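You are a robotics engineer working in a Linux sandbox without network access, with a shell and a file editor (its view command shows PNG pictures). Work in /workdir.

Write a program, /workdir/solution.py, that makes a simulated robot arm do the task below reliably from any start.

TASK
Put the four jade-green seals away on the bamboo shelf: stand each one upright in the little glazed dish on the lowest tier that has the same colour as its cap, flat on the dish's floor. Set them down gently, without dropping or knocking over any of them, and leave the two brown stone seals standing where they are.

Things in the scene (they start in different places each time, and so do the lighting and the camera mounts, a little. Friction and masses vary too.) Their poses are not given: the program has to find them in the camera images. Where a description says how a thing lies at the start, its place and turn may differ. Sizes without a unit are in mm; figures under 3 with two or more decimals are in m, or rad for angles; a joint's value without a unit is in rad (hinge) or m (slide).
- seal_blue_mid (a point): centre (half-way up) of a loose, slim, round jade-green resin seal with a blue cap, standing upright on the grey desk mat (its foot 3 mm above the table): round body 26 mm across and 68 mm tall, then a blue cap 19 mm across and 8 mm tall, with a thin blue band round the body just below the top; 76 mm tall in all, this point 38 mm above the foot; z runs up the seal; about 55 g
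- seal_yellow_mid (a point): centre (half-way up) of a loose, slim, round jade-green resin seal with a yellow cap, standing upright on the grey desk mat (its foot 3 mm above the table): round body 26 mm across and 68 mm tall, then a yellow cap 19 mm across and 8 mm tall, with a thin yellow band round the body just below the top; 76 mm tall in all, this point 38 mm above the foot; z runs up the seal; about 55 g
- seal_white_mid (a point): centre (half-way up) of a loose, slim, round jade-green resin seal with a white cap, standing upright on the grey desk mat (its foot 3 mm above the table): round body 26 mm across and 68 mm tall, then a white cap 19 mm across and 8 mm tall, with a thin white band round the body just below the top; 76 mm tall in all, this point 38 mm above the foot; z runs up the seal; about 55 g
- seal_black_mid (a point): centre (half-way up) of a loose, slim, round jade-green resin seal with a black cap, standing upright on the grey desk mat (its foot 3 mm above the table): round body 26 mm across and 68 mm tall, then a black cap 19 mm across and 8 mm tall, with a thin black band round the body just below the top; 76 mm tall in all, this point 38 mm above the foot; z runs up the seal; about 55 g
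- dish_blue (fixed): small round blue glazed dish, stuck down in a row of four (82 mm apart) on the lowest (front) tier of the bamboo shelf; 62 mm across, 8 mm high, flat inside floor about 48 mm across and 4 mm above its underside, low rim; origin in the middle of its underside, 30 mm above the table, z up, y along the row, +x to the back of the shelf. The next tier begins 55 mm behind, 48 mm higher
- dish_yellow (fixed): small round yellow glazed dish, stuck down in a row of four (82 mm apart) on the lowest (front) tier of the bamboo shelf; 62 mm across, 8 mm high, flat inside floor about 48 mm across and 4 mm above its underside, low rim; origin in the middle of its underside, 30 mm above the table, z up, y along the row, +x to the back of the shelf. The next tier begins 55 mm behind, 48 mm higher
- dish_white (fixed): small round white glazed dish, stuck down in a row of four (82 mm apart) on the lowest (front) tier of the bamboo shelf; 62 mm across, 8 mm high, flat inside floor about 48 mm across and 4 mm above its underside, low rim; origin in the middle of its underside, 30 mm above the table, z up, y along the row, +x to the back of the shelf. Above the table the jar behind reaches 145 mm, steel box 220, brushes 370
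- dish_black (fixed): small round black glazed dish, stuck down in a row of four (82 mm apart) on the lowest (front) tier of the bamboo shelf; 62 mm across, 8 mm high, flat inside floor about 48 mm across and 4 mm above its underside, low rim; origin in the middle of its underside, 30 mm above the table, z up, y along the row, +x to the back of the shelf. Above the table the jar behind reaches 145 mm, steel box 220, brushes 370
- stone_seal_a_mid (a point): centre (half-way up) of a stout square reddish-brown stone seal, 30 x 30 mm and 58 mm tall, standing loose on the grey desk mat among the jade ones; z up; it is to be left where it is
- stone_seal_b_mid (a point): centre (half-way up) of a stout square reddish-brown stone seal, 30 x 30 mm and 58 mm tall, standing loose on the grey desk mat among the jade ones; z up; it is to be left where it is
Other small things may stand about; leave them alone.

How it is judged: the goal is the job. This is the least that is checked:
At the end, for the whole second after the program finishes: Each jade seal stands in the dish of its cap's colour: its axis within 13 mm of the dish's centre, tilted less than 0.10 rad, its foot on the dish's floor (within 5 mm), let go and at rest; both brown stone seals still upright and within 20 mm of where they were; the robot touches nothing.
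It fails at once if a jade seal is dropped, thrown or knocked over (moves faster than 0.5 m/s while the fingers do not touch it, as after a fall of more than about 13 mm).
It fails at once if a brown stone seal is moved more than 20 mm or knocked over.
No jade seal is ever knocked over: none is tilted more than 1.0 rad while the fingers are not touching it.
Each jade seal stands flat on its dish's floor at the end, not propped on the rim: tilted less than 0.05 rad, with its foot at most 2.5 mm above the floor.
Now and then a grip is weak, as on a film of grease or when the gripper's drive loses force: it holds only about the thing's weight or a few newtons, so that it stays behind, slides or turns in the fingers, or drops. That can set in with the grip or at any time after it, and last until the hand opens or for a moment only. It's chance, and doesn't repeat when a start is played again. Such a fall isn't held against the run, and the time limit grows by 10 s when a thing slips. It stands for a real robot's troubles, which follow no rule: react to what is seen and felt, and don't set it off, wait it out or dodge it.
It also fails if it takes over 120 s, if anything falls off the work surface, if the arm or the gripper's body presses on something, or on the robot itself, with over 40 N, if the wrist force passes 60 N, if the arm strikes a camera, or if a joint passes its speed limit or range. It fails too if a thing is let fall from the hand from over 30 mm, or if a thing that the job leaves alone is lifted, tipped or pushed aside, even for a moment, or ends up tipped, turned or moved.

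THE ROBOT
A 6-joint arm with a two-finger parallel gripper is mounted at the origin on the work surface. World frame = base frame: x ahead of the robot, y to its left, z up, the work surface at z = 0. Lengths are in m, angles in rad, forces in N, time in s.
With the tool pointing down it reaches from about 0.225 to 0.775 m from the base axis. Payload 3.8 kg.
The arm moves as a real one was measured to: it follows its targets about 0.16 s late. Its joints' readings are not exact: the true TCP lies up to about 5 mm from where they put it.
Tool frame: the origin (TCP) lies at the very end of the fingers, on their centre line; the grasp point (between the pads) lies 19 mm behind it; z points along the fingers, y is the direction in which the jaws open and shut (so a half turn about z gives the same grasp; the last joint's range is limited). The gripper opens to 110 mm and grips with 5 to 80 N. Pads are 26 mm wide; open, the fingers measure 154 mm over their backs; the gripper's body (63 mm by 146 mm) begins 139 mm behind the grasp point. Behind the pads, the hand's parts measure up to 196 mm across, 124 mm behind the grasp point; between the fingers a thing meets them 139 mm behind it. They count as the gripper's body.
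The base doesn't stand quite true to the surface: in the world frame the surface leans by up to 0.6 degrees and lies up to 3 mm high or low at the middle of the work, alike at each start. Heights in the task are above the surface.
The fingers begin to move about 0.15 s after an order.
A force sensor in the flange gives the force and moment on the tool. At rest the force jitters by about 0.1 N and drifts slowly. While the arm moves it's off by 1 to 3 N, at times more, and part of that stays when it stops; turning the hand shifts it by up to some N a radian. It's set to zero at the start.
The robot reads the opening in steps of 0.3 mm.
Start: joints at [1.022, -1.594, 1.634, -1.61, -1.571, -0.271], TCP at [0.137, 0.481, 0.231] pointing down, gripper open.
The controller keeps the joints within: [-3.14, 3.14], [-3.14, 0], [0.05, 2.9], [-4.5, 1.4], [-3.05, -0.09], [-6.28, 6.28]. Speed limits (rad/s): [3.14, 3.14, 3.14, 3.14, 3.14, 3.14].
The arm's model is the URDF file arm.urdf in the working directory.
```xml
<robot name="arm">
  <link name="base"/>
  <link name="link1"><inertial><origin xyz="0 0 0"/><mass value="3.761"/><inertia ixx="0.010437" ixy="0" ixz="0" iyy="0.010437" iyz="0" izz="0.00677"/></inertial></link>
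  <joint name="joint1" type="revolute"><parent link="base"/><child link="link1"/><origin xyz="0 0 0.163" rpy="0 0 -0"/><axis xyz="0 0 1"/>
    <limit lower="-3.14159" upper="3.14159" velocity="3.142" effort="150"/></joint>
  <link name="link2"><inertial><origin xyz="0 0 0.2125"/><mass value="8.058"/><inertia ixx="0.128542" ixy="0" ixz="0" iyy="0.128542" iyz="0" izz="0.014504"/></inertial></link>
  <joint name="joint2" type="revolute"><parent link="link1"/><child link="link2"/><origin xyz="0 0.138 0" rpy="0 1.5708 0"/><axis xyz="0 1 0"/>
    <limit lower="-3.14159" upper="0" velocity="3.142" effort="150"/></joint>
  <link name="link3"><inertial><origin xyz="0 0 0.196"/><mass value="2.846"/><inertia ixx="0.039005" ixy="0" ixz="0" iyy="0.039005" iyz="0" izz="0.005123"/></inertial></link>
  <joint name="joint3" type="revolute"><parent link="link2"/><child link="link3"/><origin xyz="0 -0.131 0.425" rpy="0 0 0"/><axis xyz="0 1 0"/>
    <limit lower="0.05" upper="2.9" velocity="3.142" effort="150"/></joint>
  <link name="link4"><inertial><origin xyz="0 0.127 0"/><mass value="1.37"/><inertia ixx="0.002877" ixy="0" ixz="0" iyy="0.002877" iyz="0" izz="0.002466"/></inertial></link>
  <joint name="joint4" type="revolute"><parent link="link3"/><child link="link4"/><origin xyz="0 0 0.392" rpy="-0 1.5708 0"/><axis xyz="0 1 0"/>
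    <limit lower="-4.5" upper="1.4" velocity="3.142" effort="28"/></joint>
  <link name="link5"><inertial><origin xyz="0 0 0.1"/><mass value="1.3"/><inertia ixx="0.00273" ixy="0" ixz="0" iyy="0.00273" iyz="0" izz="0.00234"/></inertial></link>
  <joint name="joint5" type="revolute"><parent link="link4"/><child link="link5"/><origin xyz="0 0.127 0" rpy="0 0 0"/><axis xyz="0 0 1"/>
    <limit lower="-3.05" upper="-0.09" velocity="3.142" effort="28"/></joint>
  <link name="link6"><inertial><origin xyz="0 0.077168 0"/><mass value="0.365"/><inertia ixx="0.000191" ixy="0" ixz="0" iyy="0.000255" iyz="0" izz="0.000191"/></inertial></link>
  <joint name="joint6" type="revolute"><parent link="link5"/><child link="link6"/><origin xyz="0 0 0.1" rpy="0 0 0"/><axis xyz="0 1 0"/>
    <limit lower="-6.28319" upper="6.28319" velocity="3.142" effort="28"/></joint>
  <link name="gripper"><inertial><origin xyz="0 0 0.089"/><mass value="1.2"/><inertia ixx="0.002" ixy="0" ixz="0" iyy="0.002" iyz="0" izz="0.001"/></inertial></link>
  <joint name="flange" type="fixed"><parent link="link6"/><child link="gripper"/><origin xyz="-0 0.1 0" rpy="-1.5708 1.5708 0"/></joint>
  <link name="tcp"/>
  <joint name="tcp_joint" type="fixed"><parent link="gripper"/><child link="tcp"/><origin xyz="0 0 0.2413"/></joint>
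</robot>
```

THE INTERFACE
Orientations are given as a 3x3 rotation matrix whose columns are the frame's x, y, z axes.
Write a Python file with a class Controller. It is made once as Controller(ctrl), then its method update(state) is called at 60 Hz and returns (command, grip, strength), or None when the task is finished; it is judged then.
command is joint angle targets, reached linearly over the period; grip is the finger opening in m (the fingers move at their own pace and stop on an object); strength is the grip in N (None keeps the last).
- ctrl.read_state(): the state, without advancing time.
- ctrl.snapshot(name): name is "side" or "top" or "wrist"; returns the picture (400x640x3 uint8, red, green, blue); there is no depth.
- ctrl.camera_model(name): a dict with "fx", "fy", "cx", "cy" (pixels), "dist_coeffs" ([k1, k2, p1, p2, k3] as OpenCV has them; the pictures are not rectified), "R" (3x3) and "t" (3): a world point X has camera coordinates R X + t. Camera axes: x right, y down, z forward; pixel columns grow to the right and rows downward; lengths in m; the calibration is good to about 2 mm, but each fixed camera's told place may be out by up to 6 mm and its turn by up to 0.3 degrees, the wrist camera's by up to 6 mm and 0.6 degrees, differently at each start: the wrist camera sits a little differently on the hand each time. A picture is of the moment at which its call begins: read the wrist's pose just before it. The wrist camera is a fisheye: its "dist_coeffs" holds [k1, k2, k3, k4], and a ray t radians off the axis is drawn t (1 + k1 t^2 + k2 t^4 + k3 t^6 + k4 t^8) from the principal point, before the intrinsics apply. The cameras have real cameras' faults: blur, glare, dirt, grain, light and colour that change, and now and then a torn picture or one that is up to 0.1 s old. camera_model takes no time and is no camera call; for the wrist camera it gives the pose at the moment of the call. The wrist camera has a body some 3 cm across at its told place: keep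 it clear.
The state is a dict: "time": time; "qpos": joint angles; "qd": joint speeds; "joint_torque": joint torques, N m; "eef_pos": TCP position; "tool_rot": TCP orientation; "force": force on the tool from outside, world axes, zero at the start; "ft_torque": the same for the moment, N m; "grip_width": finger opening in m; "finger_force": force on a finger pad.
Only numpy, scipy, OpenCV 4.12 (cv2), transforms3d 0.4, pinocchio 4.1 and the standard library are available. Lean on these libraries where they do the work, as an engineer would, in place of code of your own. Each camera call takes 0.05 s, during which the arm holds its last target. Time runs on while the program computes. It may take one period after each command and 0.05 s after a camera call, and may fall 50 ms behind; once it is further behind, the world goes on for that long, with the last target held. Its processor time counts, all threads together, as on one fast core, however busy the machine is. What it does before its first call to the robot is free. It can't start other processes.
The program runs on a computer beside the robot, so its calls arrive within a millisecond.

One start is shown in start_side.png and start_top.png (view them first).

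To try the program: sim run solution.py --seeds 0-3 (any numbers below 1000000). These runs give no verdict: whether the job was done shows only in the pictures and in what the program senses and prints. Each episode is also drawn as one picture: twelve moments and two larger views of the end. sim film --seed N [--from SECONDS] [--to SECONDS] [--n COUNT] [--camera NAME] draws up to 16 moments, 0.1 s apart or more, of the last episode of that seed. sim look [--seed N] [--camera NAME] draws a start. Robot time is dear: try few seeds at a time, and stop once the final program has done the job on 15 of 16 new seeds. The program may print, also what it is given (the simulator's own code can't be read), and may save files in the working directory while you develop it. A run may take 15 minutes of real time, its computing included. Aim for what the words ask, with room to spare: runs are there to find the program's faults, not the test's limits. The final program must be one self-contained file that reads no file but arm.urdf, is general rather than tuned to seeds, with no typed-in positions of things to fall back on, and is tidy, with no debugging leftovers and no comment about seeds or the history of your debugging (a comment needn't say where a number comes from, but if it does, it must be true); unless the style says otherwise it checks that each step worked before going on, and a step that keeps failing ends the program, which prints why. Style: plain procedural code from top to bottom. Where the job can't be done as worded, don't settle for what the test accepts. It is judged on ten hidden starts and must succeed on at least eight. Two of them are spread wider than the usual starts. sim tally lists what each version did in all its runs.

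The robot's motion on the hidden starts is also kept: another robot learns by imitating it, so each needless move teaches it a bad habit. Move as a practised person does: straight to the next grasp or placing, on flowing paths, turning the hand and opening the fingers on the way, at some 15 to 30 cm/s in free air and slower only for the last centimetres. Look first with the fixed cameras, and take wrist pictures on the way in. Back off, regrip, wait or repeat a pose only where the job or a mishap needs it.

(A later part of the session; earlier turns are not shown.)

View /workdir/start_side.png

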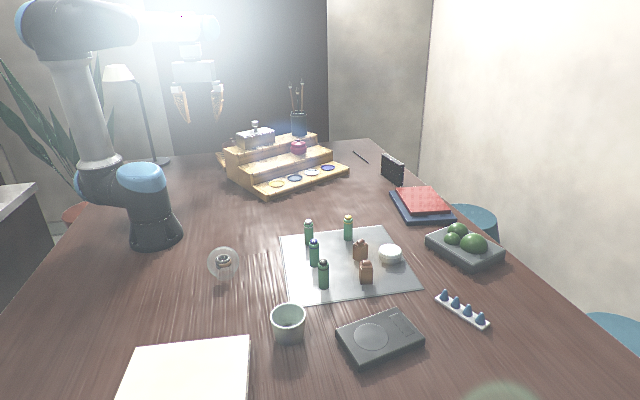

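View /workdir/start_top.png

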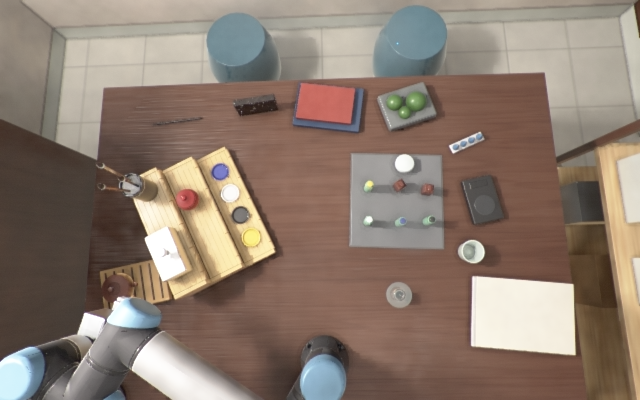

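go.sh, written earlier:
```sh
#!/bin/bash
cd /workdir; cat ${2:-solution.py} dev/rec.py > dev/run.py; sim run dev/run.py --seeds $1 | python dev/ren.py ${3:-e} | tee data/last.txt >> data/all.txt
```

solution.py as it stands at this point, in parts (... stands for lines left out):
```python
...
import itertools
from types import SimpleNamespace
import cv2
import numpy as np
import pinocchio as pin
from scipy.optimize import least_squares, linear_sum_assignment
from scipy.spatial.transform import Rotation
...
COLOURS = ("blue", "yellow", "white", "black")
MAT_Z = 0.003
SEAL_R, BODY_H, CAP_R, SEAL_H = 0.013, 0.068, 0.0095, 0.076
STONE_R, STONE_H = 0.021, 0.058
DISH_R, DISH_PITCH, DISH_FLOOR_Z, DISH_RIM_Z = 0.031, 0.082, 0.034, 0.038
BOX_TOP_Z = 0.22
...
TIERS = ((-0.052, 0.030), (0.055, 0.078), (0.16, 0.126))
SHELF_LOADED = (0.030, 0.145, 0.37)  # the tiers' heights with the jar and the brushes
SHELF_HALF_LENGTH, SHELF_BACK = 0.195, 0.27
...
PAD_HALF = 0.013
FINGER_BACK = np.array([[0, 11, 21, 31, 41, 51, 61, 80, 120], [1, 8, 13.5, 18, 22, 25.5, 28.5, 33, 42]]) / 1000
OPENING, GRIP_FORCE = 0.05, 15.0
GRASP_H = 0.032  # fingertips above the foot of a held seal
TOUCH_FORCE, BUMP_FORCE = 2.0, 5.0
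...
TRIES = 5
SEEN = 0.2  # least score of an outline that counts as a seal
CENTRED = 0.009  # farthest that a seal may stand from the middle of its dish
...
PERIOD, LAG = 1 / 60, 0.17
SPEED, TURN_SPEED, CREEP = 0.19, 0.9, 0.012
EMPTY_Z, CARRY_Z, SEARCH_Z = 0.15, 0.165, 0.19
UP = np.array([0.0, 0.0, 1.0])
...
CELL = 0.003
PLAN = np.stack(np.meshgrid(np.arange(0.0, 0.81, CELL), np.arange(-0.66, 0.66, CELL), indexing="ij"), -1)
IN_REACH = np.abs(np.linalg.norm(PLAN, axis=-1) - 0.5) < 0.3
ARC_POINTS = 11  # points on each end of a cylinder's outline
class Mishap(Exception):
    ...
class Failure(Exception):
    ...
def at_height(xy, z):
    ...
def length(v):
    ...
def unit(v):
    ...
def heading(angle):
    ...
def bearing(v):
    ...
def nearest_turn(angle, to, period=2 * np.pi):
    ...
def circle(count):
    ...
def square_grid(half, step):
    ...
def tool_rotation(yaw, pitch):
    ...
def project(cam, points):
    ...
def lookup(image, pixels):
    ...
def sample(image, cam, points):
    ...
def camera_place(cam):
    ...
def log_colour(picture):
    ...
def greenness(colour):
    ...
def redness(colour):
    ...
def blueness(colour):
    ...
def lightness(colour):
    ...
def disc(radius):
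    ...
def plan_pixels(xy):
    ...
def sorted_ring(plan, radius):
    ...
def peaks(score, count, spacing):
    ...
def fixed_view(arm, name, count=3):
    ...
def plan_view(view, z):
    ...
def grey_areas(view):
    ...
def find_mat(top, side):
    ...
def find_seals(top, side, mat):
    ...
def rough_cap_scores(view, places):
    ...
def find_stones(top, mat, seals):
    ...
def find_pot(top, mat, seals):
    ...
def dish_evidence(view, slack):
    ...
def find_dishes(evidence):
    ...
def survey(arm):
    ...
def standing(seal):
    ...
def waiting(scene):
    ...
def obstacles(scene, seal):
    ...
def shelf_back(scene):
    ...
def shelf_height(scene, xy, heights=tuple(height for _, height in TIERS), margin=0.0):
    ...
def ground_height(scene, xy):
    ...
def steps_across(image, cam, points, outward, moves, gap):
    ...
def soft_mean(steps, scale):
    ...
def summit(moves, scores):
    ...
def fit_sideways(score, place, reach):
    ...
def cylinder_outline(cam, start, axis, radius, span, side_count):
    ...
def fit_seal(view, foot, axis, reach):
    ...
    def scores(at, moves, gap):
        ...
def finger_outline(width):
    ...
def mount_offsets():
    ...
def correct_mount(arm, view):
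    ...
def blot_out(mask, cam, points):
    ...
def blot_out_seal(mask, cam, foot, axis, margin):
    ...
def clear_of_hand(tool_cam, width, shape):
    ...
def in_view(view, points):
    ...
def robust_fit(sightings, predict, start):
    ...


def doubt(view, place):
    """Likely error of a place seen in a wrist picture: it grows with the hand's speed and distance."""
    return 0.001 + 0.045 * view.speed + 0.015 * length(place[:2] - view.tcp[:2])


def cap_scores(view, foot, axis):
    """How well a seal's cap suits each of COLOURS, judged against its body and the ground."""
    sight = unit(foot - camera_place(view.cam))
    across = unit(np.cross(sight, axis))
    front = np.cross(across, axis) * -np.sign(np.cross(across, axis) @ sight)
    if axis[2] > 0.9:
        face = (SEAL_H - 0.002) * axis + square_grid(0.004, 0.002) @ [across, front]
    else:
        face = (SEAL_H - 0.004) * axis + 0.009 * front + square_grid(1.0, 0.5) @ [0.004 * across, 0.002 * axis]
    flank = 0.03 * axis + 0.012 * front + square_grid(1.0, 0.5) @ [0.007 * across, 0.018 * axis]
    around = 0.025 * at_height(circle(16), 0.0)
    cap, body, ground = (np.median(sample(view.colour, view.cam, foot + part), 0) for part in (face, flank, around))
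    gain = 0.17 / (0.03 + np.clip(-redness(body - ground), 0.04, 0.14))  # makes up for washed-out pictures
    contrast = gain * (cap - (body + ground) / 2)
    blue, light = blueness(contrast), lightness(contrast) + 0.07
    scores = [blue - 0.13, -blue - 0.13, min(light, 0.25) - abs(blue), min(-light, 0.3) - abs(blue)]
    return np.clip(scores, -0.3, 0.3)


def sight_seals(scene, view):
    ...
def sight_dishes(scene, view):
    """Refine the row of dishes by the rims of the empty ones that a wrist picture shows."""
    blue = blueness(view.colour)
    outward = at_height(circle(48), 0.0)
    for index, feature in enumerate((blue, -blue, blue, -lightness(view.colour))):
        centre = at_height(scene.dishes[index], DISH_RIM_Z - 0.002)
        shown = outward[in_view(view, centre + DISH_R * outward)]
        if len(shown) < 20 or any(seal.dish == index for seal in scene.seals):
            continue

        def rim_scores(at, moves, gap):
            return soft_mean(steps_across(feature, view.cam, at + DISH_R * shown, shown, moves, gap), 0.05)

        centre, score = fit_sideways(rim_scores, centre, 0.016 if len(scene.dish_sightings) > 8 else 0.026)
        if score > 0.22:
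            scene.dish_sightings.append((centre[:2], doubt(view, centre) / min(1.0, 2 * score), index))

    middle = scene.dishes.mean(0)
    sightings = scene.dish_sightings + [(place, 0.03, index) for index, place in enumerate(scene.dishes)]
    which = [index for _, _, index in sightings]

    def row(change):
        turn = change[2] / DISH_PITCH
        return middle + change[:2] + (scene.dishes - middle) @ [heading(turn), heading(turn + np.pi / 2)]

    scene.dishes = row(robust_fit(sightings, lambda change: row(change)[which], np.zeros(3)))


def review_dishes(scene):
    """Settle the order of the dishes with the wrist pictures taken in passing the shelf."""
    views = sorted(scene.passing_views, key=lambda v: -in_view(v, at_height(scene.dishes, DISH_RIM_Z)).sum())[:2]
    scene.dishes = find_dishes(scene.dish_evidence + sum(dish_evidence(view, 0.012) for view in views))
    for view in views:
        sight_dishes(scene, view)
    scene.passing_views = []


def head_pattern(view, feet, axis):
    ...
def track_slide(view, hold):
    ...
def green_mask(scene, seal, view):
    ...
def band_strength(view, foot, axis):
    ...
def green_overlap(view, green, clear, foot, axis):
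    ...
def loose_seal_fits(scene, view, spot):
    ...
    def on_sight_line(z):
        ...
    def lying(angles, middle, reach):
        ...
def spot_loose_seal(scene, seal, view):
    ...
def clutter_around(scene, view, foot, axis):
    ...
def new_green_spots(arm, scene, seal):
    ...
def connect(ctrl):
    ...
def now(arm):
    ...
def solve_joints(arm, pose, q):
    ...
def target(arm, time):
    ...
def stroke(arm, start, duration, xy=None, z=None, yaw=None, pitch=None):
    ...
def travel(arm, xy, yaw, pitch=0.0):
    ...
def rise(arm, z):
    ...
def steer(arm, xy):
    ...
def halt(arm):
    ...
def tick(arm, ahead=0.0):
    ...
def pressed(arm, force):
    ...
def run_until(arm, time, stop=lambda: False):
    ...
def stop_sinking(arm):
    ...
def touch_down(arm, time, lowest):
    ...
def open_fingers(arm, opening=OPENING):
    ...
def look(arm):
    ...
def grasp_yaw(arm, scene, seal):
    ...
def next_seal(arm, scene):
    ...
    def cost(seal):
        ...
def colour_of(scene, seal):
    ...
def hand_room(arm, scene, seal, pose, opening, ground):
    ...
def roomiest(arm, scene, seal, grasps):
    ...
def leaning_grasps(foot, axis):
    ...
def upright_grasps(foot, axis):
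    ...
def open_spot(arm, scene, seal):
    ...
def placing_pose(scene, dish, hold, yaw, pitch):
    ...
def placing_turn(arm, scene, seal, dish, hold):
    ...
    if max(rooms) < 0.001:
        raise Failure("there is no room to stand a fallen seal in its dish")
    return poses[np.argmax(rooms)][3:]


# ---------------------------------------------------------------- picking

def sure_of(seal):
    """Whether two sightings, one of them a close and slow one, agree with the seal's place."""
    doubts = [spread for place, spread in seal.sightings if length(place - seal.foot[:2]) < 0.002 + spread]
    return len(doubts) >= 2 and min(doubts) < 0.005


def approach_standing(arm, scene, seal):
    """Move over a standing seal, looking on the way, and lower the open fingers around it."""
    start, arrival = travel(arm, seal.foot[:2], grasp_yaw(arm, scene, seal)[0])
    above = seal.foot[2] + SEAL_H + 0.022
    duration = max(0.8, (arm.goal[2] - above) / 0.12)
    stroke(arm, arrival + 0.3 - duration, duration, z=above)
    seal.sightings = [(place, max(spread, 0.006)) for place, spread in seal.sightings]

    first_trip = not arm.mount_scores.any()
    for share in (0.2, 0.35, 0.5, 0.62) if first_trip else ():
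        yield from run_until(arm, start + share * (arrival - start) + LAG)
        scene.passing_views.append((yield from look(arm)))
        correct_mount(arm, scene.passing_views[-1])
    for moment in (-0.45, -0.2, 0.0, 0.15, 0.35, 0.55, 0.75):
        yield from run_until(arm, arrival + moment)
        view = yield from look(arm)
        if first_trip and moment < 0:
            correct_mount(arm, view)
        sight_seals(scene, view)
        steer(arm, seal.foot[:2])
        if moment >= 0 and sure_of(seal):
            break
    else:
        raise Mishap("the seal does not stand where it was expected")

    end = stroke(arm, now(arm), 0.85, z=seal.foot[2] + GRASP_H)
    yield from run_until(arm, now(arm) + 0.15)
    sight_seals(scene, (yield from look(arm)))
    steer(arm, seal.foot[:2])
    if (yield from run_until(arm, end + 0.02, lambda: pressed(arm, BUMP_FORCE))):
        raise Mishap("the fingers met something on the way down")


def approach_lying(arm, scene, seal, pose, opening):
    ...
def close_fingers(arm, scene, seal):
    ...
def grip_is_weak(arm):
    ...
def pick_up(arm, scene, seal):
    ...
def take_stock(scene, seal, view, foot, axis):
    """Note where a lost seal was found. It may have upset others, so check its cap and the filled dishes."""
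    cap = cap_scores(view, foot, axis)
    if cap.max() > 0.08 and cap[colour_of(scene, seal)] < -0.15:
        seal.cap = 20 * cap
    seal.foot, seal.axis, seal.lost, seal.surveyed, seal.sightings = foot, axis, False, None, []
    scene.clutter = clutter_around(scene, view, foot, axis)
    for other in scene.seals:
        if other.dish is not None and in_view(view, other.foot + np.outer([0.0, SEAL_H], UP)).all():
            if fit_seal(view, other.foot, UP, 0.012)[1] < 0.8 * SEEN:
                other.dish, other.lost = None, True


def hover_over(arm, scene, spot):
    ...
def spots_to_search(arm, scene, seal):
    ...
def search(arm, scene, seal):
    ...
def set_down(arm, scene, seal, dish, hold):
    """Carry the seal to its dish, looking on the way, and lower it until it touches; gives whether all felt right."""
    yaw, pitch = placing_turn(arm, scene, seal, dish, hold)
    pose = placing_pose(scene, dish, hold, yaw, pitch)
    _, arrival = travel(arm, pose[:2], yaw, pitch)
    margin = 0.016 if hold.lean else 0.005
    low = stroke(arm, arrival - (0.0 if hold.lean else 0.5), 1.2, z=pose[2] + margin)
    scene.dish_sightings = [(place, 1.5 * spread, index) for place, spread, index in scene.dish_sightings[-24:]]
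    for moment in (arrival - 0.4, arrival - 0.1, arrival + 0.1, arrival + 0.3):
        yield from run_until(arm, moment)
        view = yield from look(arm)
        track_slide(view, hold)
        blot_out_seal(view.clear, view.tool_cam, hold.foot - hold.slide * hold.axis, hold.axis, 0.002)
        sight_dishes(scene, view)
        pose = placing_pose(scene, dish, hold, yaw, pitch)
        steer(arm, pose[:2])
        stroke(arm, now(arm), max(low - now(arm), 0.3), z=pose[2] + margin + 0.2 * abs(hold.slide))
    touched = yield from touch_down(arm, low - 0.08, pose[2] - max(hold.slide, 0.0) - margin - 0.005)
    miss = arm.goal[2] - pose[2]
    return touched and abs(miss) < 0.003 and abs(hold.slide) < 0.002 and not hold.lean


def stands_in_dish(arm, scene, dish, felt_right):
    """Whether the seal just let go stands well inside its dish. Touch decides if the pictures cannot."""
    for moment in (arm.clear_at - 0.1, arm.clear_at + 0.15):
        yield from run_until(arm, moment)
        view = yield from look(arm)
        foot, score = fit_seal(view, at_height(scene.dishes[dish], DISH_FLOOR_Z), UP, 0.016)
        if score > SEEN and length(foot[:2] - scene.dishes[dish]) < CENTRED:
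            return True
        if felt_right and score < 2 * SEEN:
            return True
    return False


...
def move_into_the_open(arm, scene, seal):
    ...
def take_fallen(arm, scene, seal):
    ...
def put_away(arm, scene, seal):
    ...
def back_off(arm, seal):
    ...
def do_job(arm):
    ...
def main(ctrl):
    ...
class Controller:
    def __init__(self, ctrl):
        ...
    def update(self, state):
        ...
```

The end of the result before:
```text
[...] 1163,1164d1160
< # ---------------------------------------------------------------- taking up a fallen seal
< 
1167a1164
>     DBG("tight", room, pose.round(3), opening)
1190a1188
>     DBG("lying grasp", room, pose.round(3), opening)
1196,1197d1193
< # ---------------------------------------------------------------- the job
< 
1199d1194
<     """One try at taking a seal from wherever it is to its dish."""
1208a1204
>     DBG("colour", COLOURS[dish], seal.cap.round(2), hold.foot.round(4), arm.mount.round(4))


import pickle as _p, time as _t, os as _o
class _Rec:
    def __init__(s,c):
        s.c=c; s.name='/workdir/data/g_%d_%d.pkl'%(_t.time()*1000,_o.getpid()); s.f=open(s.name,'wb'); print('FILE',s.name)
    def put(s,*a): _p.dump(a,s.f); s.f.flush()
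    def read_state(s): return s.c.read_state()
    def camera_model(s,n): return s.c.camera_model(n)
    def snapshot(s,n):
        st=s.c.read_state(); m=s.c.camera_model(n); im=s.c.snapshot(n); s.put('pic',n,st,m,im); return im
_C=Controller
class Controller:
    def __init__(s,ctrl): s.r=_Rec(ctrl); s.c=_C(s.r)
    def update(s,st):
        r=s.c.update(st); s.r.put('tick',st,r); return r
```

```bash
cd /workdir; tail -60 solution.py; ls dev; dev/go.sh 2015 dev/v2_debug.py e; head -70 data/last.txt
```

```text
        dish = colour_of(scene, seal)
        if standing(seal) and length(seal.foot[:2] - scene.dishes[dish]) < CENTRED:
            seal.dish = dish
            return
    yield from (approach_standing if standing(seal) else take_fallen)(arm, scene, seal)
    hold = yield from pick_up(arm, scene, seal)
    dish = colour_of(scene, seal)
    felt_right = yield from set_down(arm, scene, seal, dish, hold)
    seal.foot, seal.axis = at_height(scene.dishes[dish], DISH_FLOOR_Z), UP
    yield from open_fingers(arm)
    rise(arm, SEARCH_Z if hold.lean else EMPTY_Z)
    if not (yield from stands_in_dish(arm, scene, dish, felt_right)):
        raise Mishap("the seal does not stand well in its dish")
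    seal.dish = dish


def back_off(arm, seal):
    """After a mishap: stop, let go and rise, and take the seal's place as unknown."""
    halt(arm)
    if arm.holding:
        seal.foot = at_height(arm.state["eef_pos"][:2], MAT_Z)
    seal.lost = True
    if arm.state["finger_force"] > 0.5 * GRIP_FORCE:
        yield from open_fingers(arm, max(OPENING, arm.state["grip_width"] + 0.018))
    arm.holding, arm.grip = False, max(OPENING, arm.grip)
    rise(arm, EMPTY_Z)


def do_job(arm):
    scene = survey(arm)
    rise(arm, BOX_TOP_Z + 0.035)
    arm.clear_at = now(arm) + 0.1
    while waiting(scene):
        seal = next_seal(arm, scene)
        for attempt in range(1, TRIES + 1):
            try:
                yield from put_away(arm, scene, seal)
                break
            except Mishap as mishap:
                print(f"{now(arm):.1f} s: {mishap}")
                yield from back_off(arm, seal)
                if attempt == TRIES:
                    raise Failure(f"{TRIES} tries with one seal went wrong; in the last, {mishap}")
        print(f"{now(arm):.1f} s: the {COLOURS[seal.dish]} seal stands in its dish")
    yield from run_until(arm, now(arm) + 0.5)


def main(ctrl):
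    try:
        yield from do_job(connect(ctrl))
    except Failure as failure:
        print("Stopped:", failure)


class Controller:
    def __init__(self, ctrl):
        self.job = main(ctrl)

    def update(self, state):
        return next(self.job, None)
a_head.py
b_wrist.py
drop.py
f.py
go.sh
grab.py
head2.py
lib.py
m.py
p1.py
probe.py
probe_tail.py
probe_tail2.py
rec.py
ren.py
run.py
sd.py
shelf.py
sp.py
t1.py
t10.py
t11.py
t12.py
t2.py
t3.py
t4.py
t5.py
t6.py
t7.py
t8.py
t9.py
tail2.py
v1.py
v2_debug.py
w.py
w2.py
seed 2015: ran (32.68 s, 0.45 s of it while the program computed)
  peaks (forces smoothed over 0.04 s; joint_speed as a share of its limit): {'wrist_N': 9.94, 'joint_speed': 0.32}
  printed:
    seal [ 3.9 -2.6] 0.59 0.19
    seal [-1.6 -3.5] 0.6 0.19
    seal [3.5 1.8] 0.61 0.19
    seal [-2.6  1.5] 0.45 0.19
    seal [ 1.1 -3.3] 0.57 0.13
    seal [ 3.  -2.7] 0.63 0.13
    seal [ 0.1 -0.8] 0.62 0.13
    seal [ 1.5 -0.8] 0.44 0.13
    seal [-0.8  2.2] 0.59 0.07
    seal [-2.6  1.9] 0.66 0.07
    seal [-0.2  0.2] 0.65 0.07
    seal [-1.1 -1.3] 0.41 0.07
    seal [-0.2  0.9] 0.57 0.03
    seal [-0.7  0.5] 0.6 0.03
    seal [-0.2 -0.1] 0.58 0.03
    seal [-0.5 -1. ] 0.37 0.03
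    dish 0 48 [1.4 1.8] 0.58 0.29
    dish 1 46 [ 1.2 -1.1] 0.46 0.29
    dish 2 48 [1.  1.7] 0.67 0.29
    dish 3 48 [ 0.2 -0.2] 0.75 0.29
    dish 0 48 [-5.7 -4.8] 0.48 0.2
    dish 2 41 [-4.9 -5.1] 0.45 0.2
    slide 0 1.0 1.0
    colour yellow [-1.    1.   -0.48 -1.04] [ 0.    -0.     0.032] [ 0.0043  0.005  -0.0029]
    slide 0 0.99 0.99
    dish 0 29 [-2.   2.7] 0.71 0.22
    dish 1 48 [-2.9  7.2] 0.59 0.22
    dish 3 21 [-2.4  5.3] 0.86 0.22
    slide 0 0.98 0.98
    dish 1 40 [1. 5.] 0.55 0.12
    dish 2 26 [3.5 4. ] 0.48 0.12
    slide 0 0.99 0.99
    dish 1 34 [-2.4 -2.5] 0.62 0.05
    dish 2 28 [-3.1  0.1] 0.5 0.05
    slide 0 0.98 0.98
    dish 1 28 [-1.2 -1. ] 0.59 0.04
    touch True 8.68 1.1 0.0
    placed [-1.8 -2.6] 0.55
    9.3 s: the yellow seal stands in its dish
    seal [-4.2 -8.9] 0.52 0.16
    seal [-1.6  2.2] 0.61 0.07
    seal [-0.8  1.2] 0.59 0.03
    slide 0 0.99 0.99
    colour black [-0.34 -0.39 -1.08  0.96] [ 0.    -0.     0.032] [ 0.0043  0.005  -0.0029]
    slide 0 0.99 0.99
    dish 2 24 [2.5 2.2] 0.61 0.27
    dish 3 48 [2.5 2.6] 0.67 0.27
    slide 0 0.99 0.99
    dish 0 26 [ 0.6 -0.4] 0.48 0.14
    dish 3 39 [2. 1.] 0.66 0.14
    slide 0 0.98 0.98
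    dish 0 28 [-0.5 -0.1] 0.47 0.05
    dish 3 33 [1.4 0.4] 0.69 0.05
    slide 0 0.98 0.98
    dish 3 29 [1.6 0.3] 0.7 0.04
    touch True 15.5 0.9 0.0
    placed [-1.7 -2.5] 0.56
    16.1 s: the black seal stands in its dish
    seal [-0.8  0.9] 0.67 0.15
    seal [-0.9  0.7] 0.66 0.07
    seal [-1.1  0.9] 0.44 0.07
    seal [-0.4  0.3] 0.64 0.03
    seal [-1.   0.1] 0.44 0.03
    slide 0 0.99 0.99
    colour white [-0.33 -0.38  0.9  -1.09] [-0.    -0.     0.032] [ 0.0043  0.005  -0.0029]
    slide 0 0.93 0.93
    dish 2 48 [1.7 1.8] 0.6 0.24
```

```bash
cd /workdir; cat dev/lib.py; cat dev/w2.py | head -60; cat dev/drop.py; ls data/e*.pkl data/d*.pkl; python3 -c "
import cv2
im=cv2.imread('pics/part_3_2015.png'); cv2.imwrite('pics/z.png',cv2.resize(im[:450],None,fx=1.6,fy=1.6,interpolation=cv2.INTER_CUBIC))"
```

```bash
cd /workdir; grep -E "^    dish " data/all.txt | awk '{print $(NF-1), $NF, $2, $3}' | python3 -c "
import sys,numpy as np
a=np.array([list(map(float,l.split())) for l in sys.stdin]); print(len(a))
for k in range(4):
  for nm,m in (('fast',a[:,1]>0.1),('slow',a[:,1]<=0.1)):
    b=a[(a[:,2]==k)&m]; print(k,nm,len(b),np.percentile(b[:,0],[0,1,5,25,50,95]).round(2), np.percentile(b[:,3],[5,50]))
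"; grep -E "^    touch" data/all.txt | awk '{print $2,$4,$5}' | sort -k2 -n | tr '\n' ';'
```

```text
import pickle,sys,numpy as np,cv2
sys.path.insert(0,'/workdir')
np.set_printoptions(precision=2,suppress=True,linewidth=170)
def load(n):
    f=open(f'/workdir/data/{n}.pkl','rb'); pics=[];ticks=[]
    while True:
        try: a=pickle.load(f)
        except Exception: break
        if isinstance(a,dict): return [('pic',k,None,a[k+'_m'],im)[1:] for k in('top','side') for im in a[k]],[]
        (pics if a[0]=='pic' else ticks).append(a[1:])
    return pics,ticks
class Fake:
    def __init__(s,pics): s.p={n:[p for p in pics if p[0]==n] for n in('top','side')}; s.m={n:s.p[n][0][2] for n in s.p}
    def snapshot(s,n): return s.p[n].pop(0)[3]
    def camera_model(s,n): return s.m[n]
def sheet(t,n,name='m0'):
    t=list(t)
    while len(t)%n: t.append(t[0]*0)
    cv2.imwrite(f'/workdir/pics/{name}.png',np.vstack([np.hstack(t[i:i+n]) for i in range(0,len(t),n)])[...,::-1])
from lib import *
t=[]
for arg in sys.argv[1:]:
    n,*ts=arg.split(':'); pics,_=load(n); w=[p for p in pics if p[0]=='wrist']
    for x in ts:
        _,st,m,im=min(w,key=lambda p:abs(p[1]['time']-float(x))); im=im.copy()
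        cv2.putText(im,n+' %.2f'%st['time'],(5,20),0,.6,(255,255,0),2); t.append(im)
sheet(t,3)

_C0=Controller
class Controller:
    def __init__(s,ctrl):
        s.c=_C0(ctrl); r=np.random.default_rng(); s.which={int(r.integers(1,3)),4,6}; s.r=r; s.n=0; s.g=1; s.t=None
    def update(s,st):
        r=s.c.update(st)
        if r is None: return r
        if r[1]==0 and s.g>0:
            s.n+=1; s.t=None
            if s.n in s.which and st['tool_rot'][2,2]<-.99: s.t=st['time']+s.r.uniform(1.3,2.8); print('TEST DROP at',round(s.t,2))
        s.g=r[1]
        if s.t and s.t<st['time']<s.t+0.2: return r[0],0.03,r[2]
        return r
data/d10.pkl
data/d101.pkl
data/d102.pkl
data/d109.pkl
data/d115.pkl
data/d12.pkl
data/d14.pkl
data/d7.pkl
data/d8.pkl
data/e0.pkl
data/e1.pkl
data/e105.pkl
data/e11.pkl
data/e114.pkl
data/e116.pkl
data/e117.pkl
data/e125.pkl
data/e126.pkl
data/e13.pkl
data/e15.pkl
data/e2.pkl
data/e2015.pkl
data/e3.pkl
data/e5.pkl
data/e6.pkl
data/e9.pkl
```

```text
691
0 fast 100 [0.06 0.13 0.48 0.66 0.73 0.86] [22.95 48.  ]
0 slow 73 [0.07 0.31 0.47 0.72 0.77 0.9 ] [21. 32.]
1 fast 100 [0.08 0.23 0.41 0.53 0.57 0.69] [21. 48.]
1 slow 76 [0.28 0.29 0.42 0.57 0.61 0.69] [20.75 30.  ]
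2 fast 98 [0.14 0.17 0.45 0.58 0.62 0.74] [25.7 48. ]
2 slow 71 [0.5  0.54 0.59 0.64 0.67 0.78] [22. 32.]
3 fast 105 [0.33 0.41 0.59 0.73 0.77 0.88] [21. 48.]
3 slow 68 [0.5  0.5  0.56 0.69 0.74 0.87] [21.35 32.5 ]
True -6.4 0.0;True -4.7 0.0;True -0.5 0.0;True -0.2 0.0;True -0.1 0.0;12.94  ;13.01  ;14.19  ;14.24  ;15.35  ;16.11  ;16.79  ;20.19  ;20.56  ;21.74  ;21.85  ;22.31  ;24.88  ;25.82  ;27.48  ;29.87  ;30.21  ;30.24  ;34.41  ;35.56  ;6.94  ;7.16  ;7.21  ;7.64  ;7.86  ;8.36  ;8.68  ;True 0.1 0.0;True 0.1 0.0;True 0.1 0.0;True 0.1 0.0;True 0.1 0.0;True 0.3 0.0;True 0.3 0.0;True 0.4 0.0;True 0.5 0.0;True 0.5 0.0;True 0.5 0.0;True 0.5 0.0;True 0.5 0.0;True 0.5 0.0;True 0.6 0.0;True 0.6 0.0;True 0.7 0.0;True 0.7 0.0;True 0.7 0.0;True 0.7 0.0;True 0.7 0.0;True 0.7 0.0;True 0.7 0.0;True 0.8 0.0;True 0.8 0.0;True 0.9 0.0;True 0.9 0.0;True 0.9 0.0;True 0.9 0.0;True 0.9 0.0;True 0.9 0.0;True 0.9 0.0;True 0.9 0.0;True 0.9 0.0;True 0.9 0.0;True 0.9 0.0;True 0.9 0.0;True 0.9 0.0;True 0.9 0.0;True 0.9 0.0;True 1.0 0.0;True 1.0 0.0;True 1.1 0.0;True 1.1 0.0;True 1.1 0.0;True 1.1 0.0;True 1.1 0.0;True 1.1 0.0;True 1.1 0.0;True 1.1 0.0;True 1.1 0.0;True 1.2 0.0;True 1.3 0.0;True 1.4 0.0;True 1.5 0.0;True 1.5 0.0;True 1.6 0.0;True 1.7 0.0;True 2.7 0.0;True 5.0 0.0;True 5.1 0.0;True 5.2 0.0;True 5.5 0.0;True 6.3 0.0;True 6.5 0.0;True 6.5 0.0;True 7.1 0.0;True 7.3 0.0;True 7.3 0.0;True 8.6 0.0;
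```

```bash
cd /workdir; cp solution.py dev/final1.py; cat > dev/stale.py <<'E'
from lib import *
import copy, importlib, itertools
from types import SimpleNamespace as NS
import pinocchio as pin
sys.path.insert(0,'/workdir/dev')
S=importlib.import_module(sys.argv[1])
model=pin.buildModelFromUrdf('/workdir/arm.urdf'); data=model.createData(); tcp=model.getFrameId('tcp')
def mk(p,ticks,mount,late=0.0,im=None):
    _,st,cam,pic=p
    told=dict(cam,R=cam['R']@st['tool_rot'],t=cam['R']@st['eef_pos']+cam['t'])
    if late: st=min((t[0] for t in ticks),key=lambda s:abs(s['time']-st['time']-late))
    tool=dict(told,t=told['t']+told['R']@mount)
    R=tool['R']@st['tool_rot'].T
    J=pin.computeFrameJacobian(model,data,st['qpos'],tcp,pin.LOCAL_WORLD_ALIGNED); tw=J@st['qd']
    col=S.log_colour(pic if im is None else im)
    return NS(colour=col,cam=dict(cam,R=R,t=tool['t']-R@st['eef_pos']),tool_cam=tool,told_cam=told,clear=S.clear_of_hand(tool,st['grip_width'],col.shape[:2]),width=st['grip_width'],tcp=st['eef_pos'],speed=S.length(tw[:3]*[1,1,.3])+.05*S.length(tw[3:]))
for n in sys.argv[2:]:
    pics,ticks=load(n); w=[p for p in pics if p[0]=='wrist']
    sc0=S.survey(NS(ctrl=Fake(pics)))
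    arm=NS(mount=np.zeros(3),mount_scores=np.zeros(len(S.mount_offsets())))
    mounts=[]
    for p in w[:6]:
        mounts.append(arm.mount.copy()); S.correct_mount(arm,mk(p,ticks,arm.mount))
    held=[i for i,p in enumerate(w) if p[1]['grip_width']<.03]
    first=[i for i in held if i-held.index(i)==held[0]]
    carry=first[-4:]
    if len(first)<6: print(n,'skip'); continue
    def run(late):
        sc=copy.deepcopy(sc0)
        sc.passing_views=[mk(w[i],ticks,mounts[i],late.get(i,0)) for i in range(4)]
        S.review_dishes(sc); a=sc.dishes.copy()
        sc.dish_sightings=[(p,1.5*s,i) for p,s,i in sc.dish_sightings[-24:]]
        for i in carry:
            v=mk(w[i],ticks,arm.mount,late.get(i,0)); S.blot_out_seal(v.clear,v.tool_cam,np.array([0,0,.032]),np.array([0,0,-1.]),.002)
            S.sight_dishes(sc,v)
        return a,sc.dishes
    a0,b0=run({}); k=np.argmin(S.length(b0-w[carry[-1]][1]['eef_pos'][:2]))
    e=lambda x:round(float(S.length(x-b0).max()*1000))
    out=[]
    for c in [(i,) for i in list(range(4))+carry]+list(itertools.combinations(range(4),2))+[(0,1,2,3),(0,1,2,3,carry[0])]:
        a,b=run({i:.1 for i in c}); out.append(f'{e(a)}/{round(float(S.length(b-b0)[k]*1000))}')
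    print(n,'dish',k,'survey',e(sc0.dishes),'review',e(a0),'|',' '.join(out),flush=True)
E
cd dev; python3 stale.py final1 e2015 e0 e1 e6 e13 e105 e114 e116 e117 e125 e126 d10 d101 d102 d109 d115 d12 d14
```

```text
e2015 dish 1 survey 6 review 7 | 9/0 47/26 7/0 7/0 7/0 7/1 7/3 7/1 47/35 9/0 9/0 47/26 47/26 7/0 47/35 47/8
e0 dish 1 survey 6 review 10 | 10/0 34/2 4/0 10/0 10/0 10/5 10/3 10/1 34/2 4/2 10/0 37/6 34/2 4/0 39/1 39/1
e1 dish 0 survey 12 review 4 | 20/0 4/0 4/0 4/0 4/0 4/1 4/1 4/0 35/1 20/0 20/0 4/0 4/0 4/0 35/1 35/1
e6 dish 3 survey 4 review 6 | 16/1 17/1 6/0 6/0 6/1 6/1 6/2 6/1 36/23 16/1 16/1 17/1 17/1 6/0 36/23 36/37
e13 dish 3 survey 11 review 7 | 7/0 22/0 7/0 7/0 7/1 7/1 7/2 7/1 36/20 7/0 7/0 22/0 22/0 7/0 36/20 36/2
e105 dish 3 survey 13 review 9 | 8/0 39/0 9/0 9/0 9/0 9/0 9/1 9/1 41/40 8/0 8/0 39/0 39/0 9/0 41/40 41/32
e114 dish 0 survey 13 review 10 | 10/0 29/1 17/0 10/0 10/1 10/1 10/2 10/0 29/1 17/0 10/0 32/1 29/1 17/0 36/3 36/4
e116 dish 1 survey 3 review 4 | 25/1 5/0 4/0 4/0 4/1 4/1 4/1 4/1 29/1 25/1 25/1 5/0 5/0 4/0 29/1 29/1
e117 dish 2 survey 5 review 4 | 4/0 21/0 15/0 4/0 4/0 4/1 4/2 4/1 21/0 15/0 4/0 34/1 21/0 15/0 34/1 34/3
e125 dish 0 survey 6 review 4 | 9/0 34/0 4/0 4/0 4/0 4/1 4/1 4/1 35/2 9/0 9/0 34/0 34/0 4/0 35/2 35/5
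e126 dish 1 survey 14 review 12 | 12/0 22/1 12/0 12/0 12/0 12/1 12/1 12/1 34/1 12/0 12/0 39/2 22/1 12/0 34/1 34/1
d10 dish 0 survey 4 review 22 | 37/1 36/1 5/0 22/0 22/0 22/0 22/1 22/2 36/1 11/0 37/1 46/10 36/1 5/0 45/5 45/60
d101 dish 3 survey 5 review 6 | 10/0 13/0 6/0 6/0 6/0 6/1 6/1 6/1 36/38 10/0 10/0 13/0 13/0 6/0 36/38 36/6
d102 dish 2 survey 8 review 7 | 12/0 34/0 7/0 17/0 7/0 7/0 7/1 7/0 35/29 12/0 12/0 34/0 41/35 17/0 35/29 35/32
d109 dish 2 survey 13 review 8 | 8/0 27/0 34/0 8/0 8/0 8/1 8/1 8/1 27/0 34/0 8/0 38/40 27/0 34/0 38/40 38/38
d115 dish 1 survey 9 review 6 | 8/0 40/2 6/0 6/0 6/0 6/0 6/2 6/1 39/3 8/0 8/0 40/2 40/2 6/0 39/3 39/2
d12 dish 3 survey 6 review 31 | 29/0 5/0 31/0 31/0 31/0 31/1 31/3 31/2 29/0 29/0 29/0 5/0 5/0 31/0 29/0 29/1
d14 dish 2 survey 6 review 4 | 5/0 33/1 4/0 4/0 4/0 4/1 4/1 4/1 38/44 5/0 5/0 33/1 33/1 4/0 38/44 38/44
```

```bash
cd /workdir; python3 - <<'E'
s=open('solution.py').read()
def rep(a,b):
    global s
    assert s.count(a)==1,a
    s=s.replace(a,b)
rep('''    """Refine the row of dishes by the rims of the empty ones that a wrist picture shows."""
    blue = blueness(view.colour)
''','''    """Refine the row of dishes by the rims of the empty ones that a wrist picture shows."""
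    reach = 0.026 if scene.dish_sightings else 0.04
    blue = blueness(view.colour)
''')
rep("fit_sideways(rim_scores, centre, 0.016 if len(scene.dish_sightings) > 8 else 0.026)","fit_sideways(rim_scores, centre, reach)")
rep('''    """Settle the order of the dishes with the wrist pictures taken in passing the shelf."""
''','''    """Settle the order of the dishes with the wrist pictures taken in passing the shelf. A late picture from a fast
    hand is out by centimetres, so the fixed cameras' places are kept unless the row is somewhere else altogether."""
''')
rep('''    scene.dishes = find_dishes(scene.dish_evidence + sum(dish_evidence(view, 0.012) for view in views))
    for view in views:
        sight_dishes(scene, view)
''','''    row = find_dishes(scene.dish_evidence + sum(dish_evidence(view, 0.012) for view in views))
    apart = length(row[:, None] - scene.dishes)
    pairs = linear_sum_assignment(apart ** 2)
    scene.dishes = scene.dishes[pairs[1]] if apart[pairs].mean() < 0.7 * DISH_PITCH else row
    scene.dish_sightings = [(place, 0.008, index) for index, place in enumerate(scene.dishes)]
''')
rep('''def sure_of(seal):
    """Whether two sightings, one of them a close and slow one, agree with the seal's place."""
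    doubts = [spread for place, spread in seal.sightings if length(place - seal.foot[:2]) < 0.002 + spread]
    return len(doubts) >= 2 and min(doubts) < 0.005


''','')
rep('''def cap_scores(view, foot, axis):''','''def sure_of(place, sightings):
    """Whether two (place, doubt) sightings, one of them a close and slow one, agree with a place."""
    doubts = [spread for seen, spread in sightings if length(seen - place) < 0.002 + spread]
    return len(doubts) >= 2 and min(doubts) < 0.005


def cap_scores(view, foot, axis):''')
rep("moment >= 0 and sure_of(seal):","moment >= 0 and sure_of(seal.foot[:2], seal.sightings):")
rep('''    scene.clutter = clutter_around(scene, view, foot, axis)
''','''    scene.clutter = clutter_around(scene, view, foot, axis)
    blot_out_seal(view.clear, view.cam, foot, axis, 0.002)
    sight_dishes(scene, view)
''') if 0 else None
rep('''                other.dish, other.lost = None, True
''','''                other.dish, other.lost = None, True
    blot_out_seal(view.clear, view.cam, foot, axis, 0.002)
    sight_dishes(scene, view)
''')
rep("touched and abs(miss) < 0.003 and","touched and -0.002 < miss < 0.003 and")
rep('''def stands_in_dish(arm''','''def land_in_dish(arm, scene, seal, dish, hold):
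    """Set the seal down until touch or sight confirms that it is on its dish's floor; gives whether touch did."""
    for _ in range(TRIES):
        felt_right = yield from set_down(arm, scene, seal, dish, hold)
        sightings = [(place, spread) for place, spread, index in scene.dish_sightings if index == dish]
        if felt_right or hold.lean or sure_of(scene.dishes[dish], sightings):
            return felt_right
        print(f"{now(arm):.1f} s: the seal has not landed on its dish's floor; looking again")
        scene.dish_sightings = []
        rise(arm, CARRY_Z)
    raise Failure(f"the floor of the {COLOURS[dish]} dish can be neither seen nor felt")


def stands_in_dish(arm''')
rep('''    felt_right = yield from set_down(arm, scene, seal, dish, hold)
    seal.foot''','''    felt_right = yield from land_in_dish(arm, scene, seal, dish, hold)
    seal.foot''')
open('solution.py','w').write(s)
E
cd dev; python3 stale.py solution e2015 e0 e1 e6 e13 e105 e114 e116 e117 e125 e126 d10 d101 d102 d109 d115 d12 d14
```

```text
e2015 dish 1 survey 6 review 6 | 6/0 6/0 6/0 6/0 6/0 6/1 6/3 6/1 6/0 6/0 6/0 6/0 6/0 6/0 6/0 6/0
e0 dish 1 survey 5 review 5 | 5/0 5/0 5/0 5/0 5/0 5/1 5/1 5/1 5/0 5/0 5/0 5/0 5/0 5/0 5/0 5/0
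e1 dish 0 survey 9 review 9 | 9/0 9/0 9/0 9/0 9/0 9/1 9/1 9/0 9/0 9/0 9/0 9/0 9/0 9/0 9/0 9/0
e6 dish 3 survey 4 review 4 | 4/0 4/0 4/0 4/0 4/1 4/0 4/2 4/1 4/0 4/0 4/0 4/0 4/0 4/0 4/0 4/1
e13 dish 3 survey 10 review 10 | 10/0 10/0 10/0 10/0 10/0 10/1 10/1 10/1 10/0 10/0 10/0 10/0 10/0 10/0 10/0 10/0
e105 dish 3 survey 11 review 11 | 11/0 11/0 11/0 11/0 11/1 11/1 11/1 11/1 11/0 11/0 11/0 11/0 11/0 11/0 11/0 11/1
e114 dish 0 survey 12 review 12 | 12/0 12/0 12/0 12/0 12/1 12/1 12/3 12/1 12/0 12/0 12/0 12/0 12/0 12/0 12/0 12/1
e116 dish 1 survey 3 review 3 | 3/0 3/0 3/0 3/0 3/1 3/1 3/1 3/1 3/0 3/0 3/0 3/0 3/0 3/0 3/0 3/1
e117 dish 2 survey 4 review 4 | 4/0 4/0 4/0 4/0 4/0 4/1 4/2 4/1 4/0 4/0 4/0 4/0 4/0 4/0 4/0 4/0
e125 dish 0 survey 6 review 6 | 6/0 6/0 6/0 6/0 6/0 6/1 6/1 6/0 6/0 6/0 6/0 6/0 6/0 6/0 6/0 6/0
e126 dish 1 survey 10 review 10 | 10/0 10/0 10/0 10/0 10/0 10/1 10/1 10/1 10/0 10/0 10/0 10/0 10/0 10/0 10/0 10/0
d10 dish 0 survey 4 review 4 | 4/0 4/0 4/0 4/0 4/0 4/0 4/1 4/2 4/0 4/0 4/0 4/0 4/0 4/0 4/0 4/0
d101 dish 3 survey 4 review 4 | 4/0 4/0 4/0 4/0 4/0 4/1 4/1 4/1 4/0 4/0 4/0 4/0 4/0 4/0 4/0 4/0
d102 dish 2 survey 8 review 8 | 8/0 8/0 8/0 8/0 8/0 8/0 8/1 8/0 8/0 8/0 8/0 8/0 8/0 8/0 8/0 8/0
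d109 dish 2 survey 12 review 12 | 12/0 12/0 12/0 12/0 12/0 12/0 12/1 12/1 12/0 12/0 12/0 12/0 12/0 12/0 12/0 12/0
d115 dish 1 survey 9 review 9 | 9/0 9/0 9/0 9/0 9/0 9/0 9/2 9/1 9/0 9/0 9/0 9/0 9/0 9/0 9/0 9/0
d12 dish 3 survey 6 review 6 | 6/0 6/0 6/0 6/0 6/0 6/1 6/2 6/2 6/0 6/0 6/0 6/0 6/0 6/0 6/0 6/0
d14 dish 2 survey 6 review 6 | 6/0 6/0 6/0 6/0 6/0 6/1 6/1 6/1 6/0 6/0 6/0 6/0 6/0 6/0 6/0 6/0
```

```bash
cd /workdir/dev; sed -e 's/^        return a,sc.dishes/        global last; last=sc; return a,sc.dishes/' -e '/^    e=lambda/,$d' stale.py > stale2.py; cat >> stale2.py <<'E'
    sg=[(p,s) for p,s,i in last.dish_sightings if i==k]
    ok=S.sure_of(b0[k],sg) if sys.argv[1]=='solution' else ''
    print(n,(b0[k]*1000).round(1),ok,[round(float(S.length(run({i:.1 for i in c})[1]-b0)[k]*1000)) for c in itertools.combinations(carry,2)])
E
L="e2015 e0 e1 e6 e13 e105 e114 e116 e117 e125 e126 d10 d101 d109 d12 d14"; python3 stale2.py final1 $L > /tmp/a; python3 stale2.py solution $L > /tmp/b; paste /tmp/a /tmp/b
cat > wrong.py <<'E'

_rv=review_dishes
def review_dishes(scene):
    _rv(scene); d=-0.036*shelf_back(scene); scene.dishes=scene.dishes+d
    scene.dish_sightings=[(p+d,s,i) for p,s,i in scene.dish_sightings]
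_sd=set_down
def set_down(arm,scene,seal,dish,hold):
    r=yield from _sd(arm,scene,seal,dish,hold)
    print('T',r,scene.dishes[dish].round(4),round(arm.goal[2],4),[(np.round((p-scene.dishes[dish])*1000).tolist(),round(float(s),4)) for p,s,i in scene.dish_sightings if i==dish][-5:]); return r
E
cd ..; cat solution.py dev/wrong.py > dev/sw.py; sim run dev/sw.py --seeds 2015
```

```text
e2015 [637.8 316.6]  [2, 6, 2, 7, 2, 6]	e2015 [638.  316.5] True [2, 5, 2, 6, 4, 4]
e0 [421.2 191. ]  [1, 3, 1, 3, 1, 3]	e0 [421.2 193.1] True [6, 2, 1, 3, 1, 1]
e1 [566.5 253.1]  [1, 1, 1, 2, 1, 2]	e1 [565.9 253.4] True [1, 1, 1, 2, 1, 1]
e6 [535.6 316.1]  [1, 2, 2, 4, 2, 2]	e6 [536.5 316.7] True [0, 1, 1, 3, 1, 2]
e13 [512.3 180.7]  [1, 1, 1, 3, 1, 2]	e13 [512.2 181.5] True [1, 2, 1, 2, 0, 1]
e105 [428.6 179.4]  [1, 1, 1, 1, 1, 1]	e105 [428.7 179.7] True [1, 1, 0, 1, 0, 0]
e114 [592.6 119. ]  [2, 4, 1, 4, 1, 3]	e114 [592.3 118. ] True [2, 3, 1, 4, 1, 3]
e116 [589.3 385.1]  [3, 2, 1, 3, 2, 1]	e116 [589.4 385.3] True [3, 2, 1, 3, 1, 1]
e117 [596.1 180.7]  [1, 2, 1, 3, 1, 2]	e117 [595.8 180.6] True [1, 2, 1, 3, 1, 2]
e125 [491.7 185.4]  [1, 1, 1, 2, 1, 1]	e125 [491.7 185.1] True [1, 1, 1, 2, 1, 1]
e126 [462.9  77.2]  [0, 1, 1, 2, 0, 1]	e126 [462.8  76.8] True [0, 1, 1, 2, 0, 1]
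d10 [450.6 117.9]  [0, 2, 2, 2, 2, 3]	d10 [450.6 118. ] True [1, 2, 2, 2, 2, 3]
d101 [468.5 260.4]  [1, 1, 1, 1, 2, 2]	d101 [468.2 260.2] True [1, 1, 2, 1, 2, 2]
d109 [532.8  95.8]  [0, 1, 1, 2, 1, 2]	d109 [532.7  95.6] True [0, 1, 1, 2, 1, 2]
d12 [420.  218.4]  [0, 1, 2, 4, 2, 3]	d12 [419.9 218.3] True [1, 2, 2, 3, 2, 3]
d14 [575.3 267. ]  [1, 1, 1, 2, 2, 2]	d14 [575.  266.8] True [1, 1, 1, 2, 2, 2]
seed 2015: ran (32.25 s, 0.23 s of it while the program computed)
  peaks (forces smoothed over 0.04 s; joint_speed as a share of its limit): {'wrist_N': 11.59, 'joint_speed': 0.3}
  printed:
    T True [0.6379 0.3118] 0.0671 [([25.0, -29.0], 0.012), ([14.0, -18.0], 0.013), ([-4.0, -0.0], 0.0044), ([-1.0, 5.0], 0.0036)]
    9.1 s: the yellow seal stands in its dish
    T True [0.5751 0.2654] 0.0669 [([35.0, -29.0], 0.0273), ([0.0, 15.0], 0.0151), ([-1.0, 5.0], 0.0086), ([-2.0, 5.0], 0.0036), ([-1.0, 6.0], 0.003)]
    15.8 s: the black seal stands in its dish
    T True [0.5079 0.2215] 0.0669 [([-6.0, 2.0], 0.0344), ([0.0, 2.0], 0.0135), ([-0.0, 1.0], 0.0075), ([-0.0, 1.0], 0.0034), ([-0.0, 1.0], 0.003)]
    23.1 s: the white seal stands in its dish
    T True [0.4408 0.1741] 0.0668 [([14.0, -20.0], 0.023), ([1.0, 2.0], 0.013), ([0.0, 1.0], 0.0069), ([-0.0, 0.0], 0.003), ([-0.0, -0.0], 0.0027)]
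    30.4 s: the blue seal stands in its dish
seed 2015 drawn, picture: /workdir/pics/film_107_2015.png
1 run
```

```bash
cd /workdir; sed -i 's/-0.036\*shelf_back/-0.047*shelf_back/' dev/wrong.py; cat solution.py dev/wrong.py > dev/sw.py; sim run dev/sw.py --seeds 2015; cat solution.py dev/drop.py > dev/sd.py; dev/go.sh 109,101 dev/sd.py d; cat data/last.txt
```

```text
seed 2015: ran (34.54 s, 0.28 s of it while the program computed)
  peaks (forces smoothed over 0.04 s; joint_speed as a share of its limit): {'wrist_N': 11.62, 'joint_speed': 0.32}
  printed:
    T False [0.652  0.2963] 0.0708 [([18.0, -23.0], 0.012), ([-6.0, -7.0], 0.0257), ([-3.0, -4.0], 0.0101), ([2.0, -0.0], 0.0062), ([-14.0, 20.0], 0.004)]
    8.3 s: the seal has not landed on its dish's floor; looking again
    T True [0.6373 0.3169] 0.067 [([-1.0, 0.0], 0.0024), ([1.0, 0.0], 0.0031), ([1.0, -0.0], 0.0043), ([1.0, -1.0], 0.0034)]
    11.3 s: the yellow seal stands in its dish
    T True [0.5734 0.2683] 0.0669 [([0.0, 3.0], 0.0151), ([0.0, 2.0], 0.0094), ([0.0, 7.0], 0.0039), ([0.0, 1.0], 0.003)]
    18.0 s: the black seal stands in its dish
    T True [0.5074 0.2215] 0.0669 [([-1.0, -4.0], 0.0253), ([1.0, 2.0], 0.0129), ([0.0, 1.0], 0.0068), ([0.0, 1.0], 0.003), ([0.0, 1.0], 0.0027)]
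    25.4 s: the white seal stands in its dish
    T True [0.4408 0.1744] 0.0668 [([11.0, -5.0], 0.0134), ([1.0, 2.0], 0.0131), ([0.0, 1.0], 0.0069), ([0.0, 2.0], 0.003), ([-0.0, -0.0], 0.0027)]
    32.7 s: the blue seal stands in its dish
seed 2015 drawn, picture: /workdir/pics/film_108_2015.png
1 run
seed 109: ran (66.46 s, 1.81 s of it while the program computed)
  peaks (forces smoothed over 0.04 s; joint_speed as a share of its limit): {'wrist_N': 10.46, 'joint_speed': 0.69}
  printed:
    9.6 s: the white seal stands in its dish
    TEST DROP at 13.96
    14.4 s: the seal slipped out of the fingers
    27.3 s: the blue seal stands in its dish
    TEST DROP at 31.89
    32.3 s: the seal slipped out of the fingers
    48.0 s: the black seal stands in its dish
    TEST DROP at 53.2
    53.6 s: the seal slipped out of the fingers
    64.7 s: the yellow seal stands in its dish
seed 101: ran (60.37 s, 1.8 s of it while the program computed)
  peaks (forces smoothed over 0.04 s; joint_speed as a share of its limit): {'wrist_N': 9.26, 'joint_speed': 0.44}
  printed:
    TEST DROP at 6.36
    6.8 s: the seal slipped out of the fingers
    17.9 s: the black seal stands in its dish
    26.2 s: the blue seal stands in its dish
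    TEST DROP at 32.55
    33.0 s: the seal slipped out of the fingers
    44.4 s: the yellow seal stands in its dish
    TEST DROP at 50.59
    51.0 s: the seal slipped out of the fingers
    Stopped: a lost seal cannot be found
seed 101 drawn, picture: /workdir/pics/film_110_101.png
seed 109 drawn, picture: /workdir/pics/film_110_109.png
2 run
```

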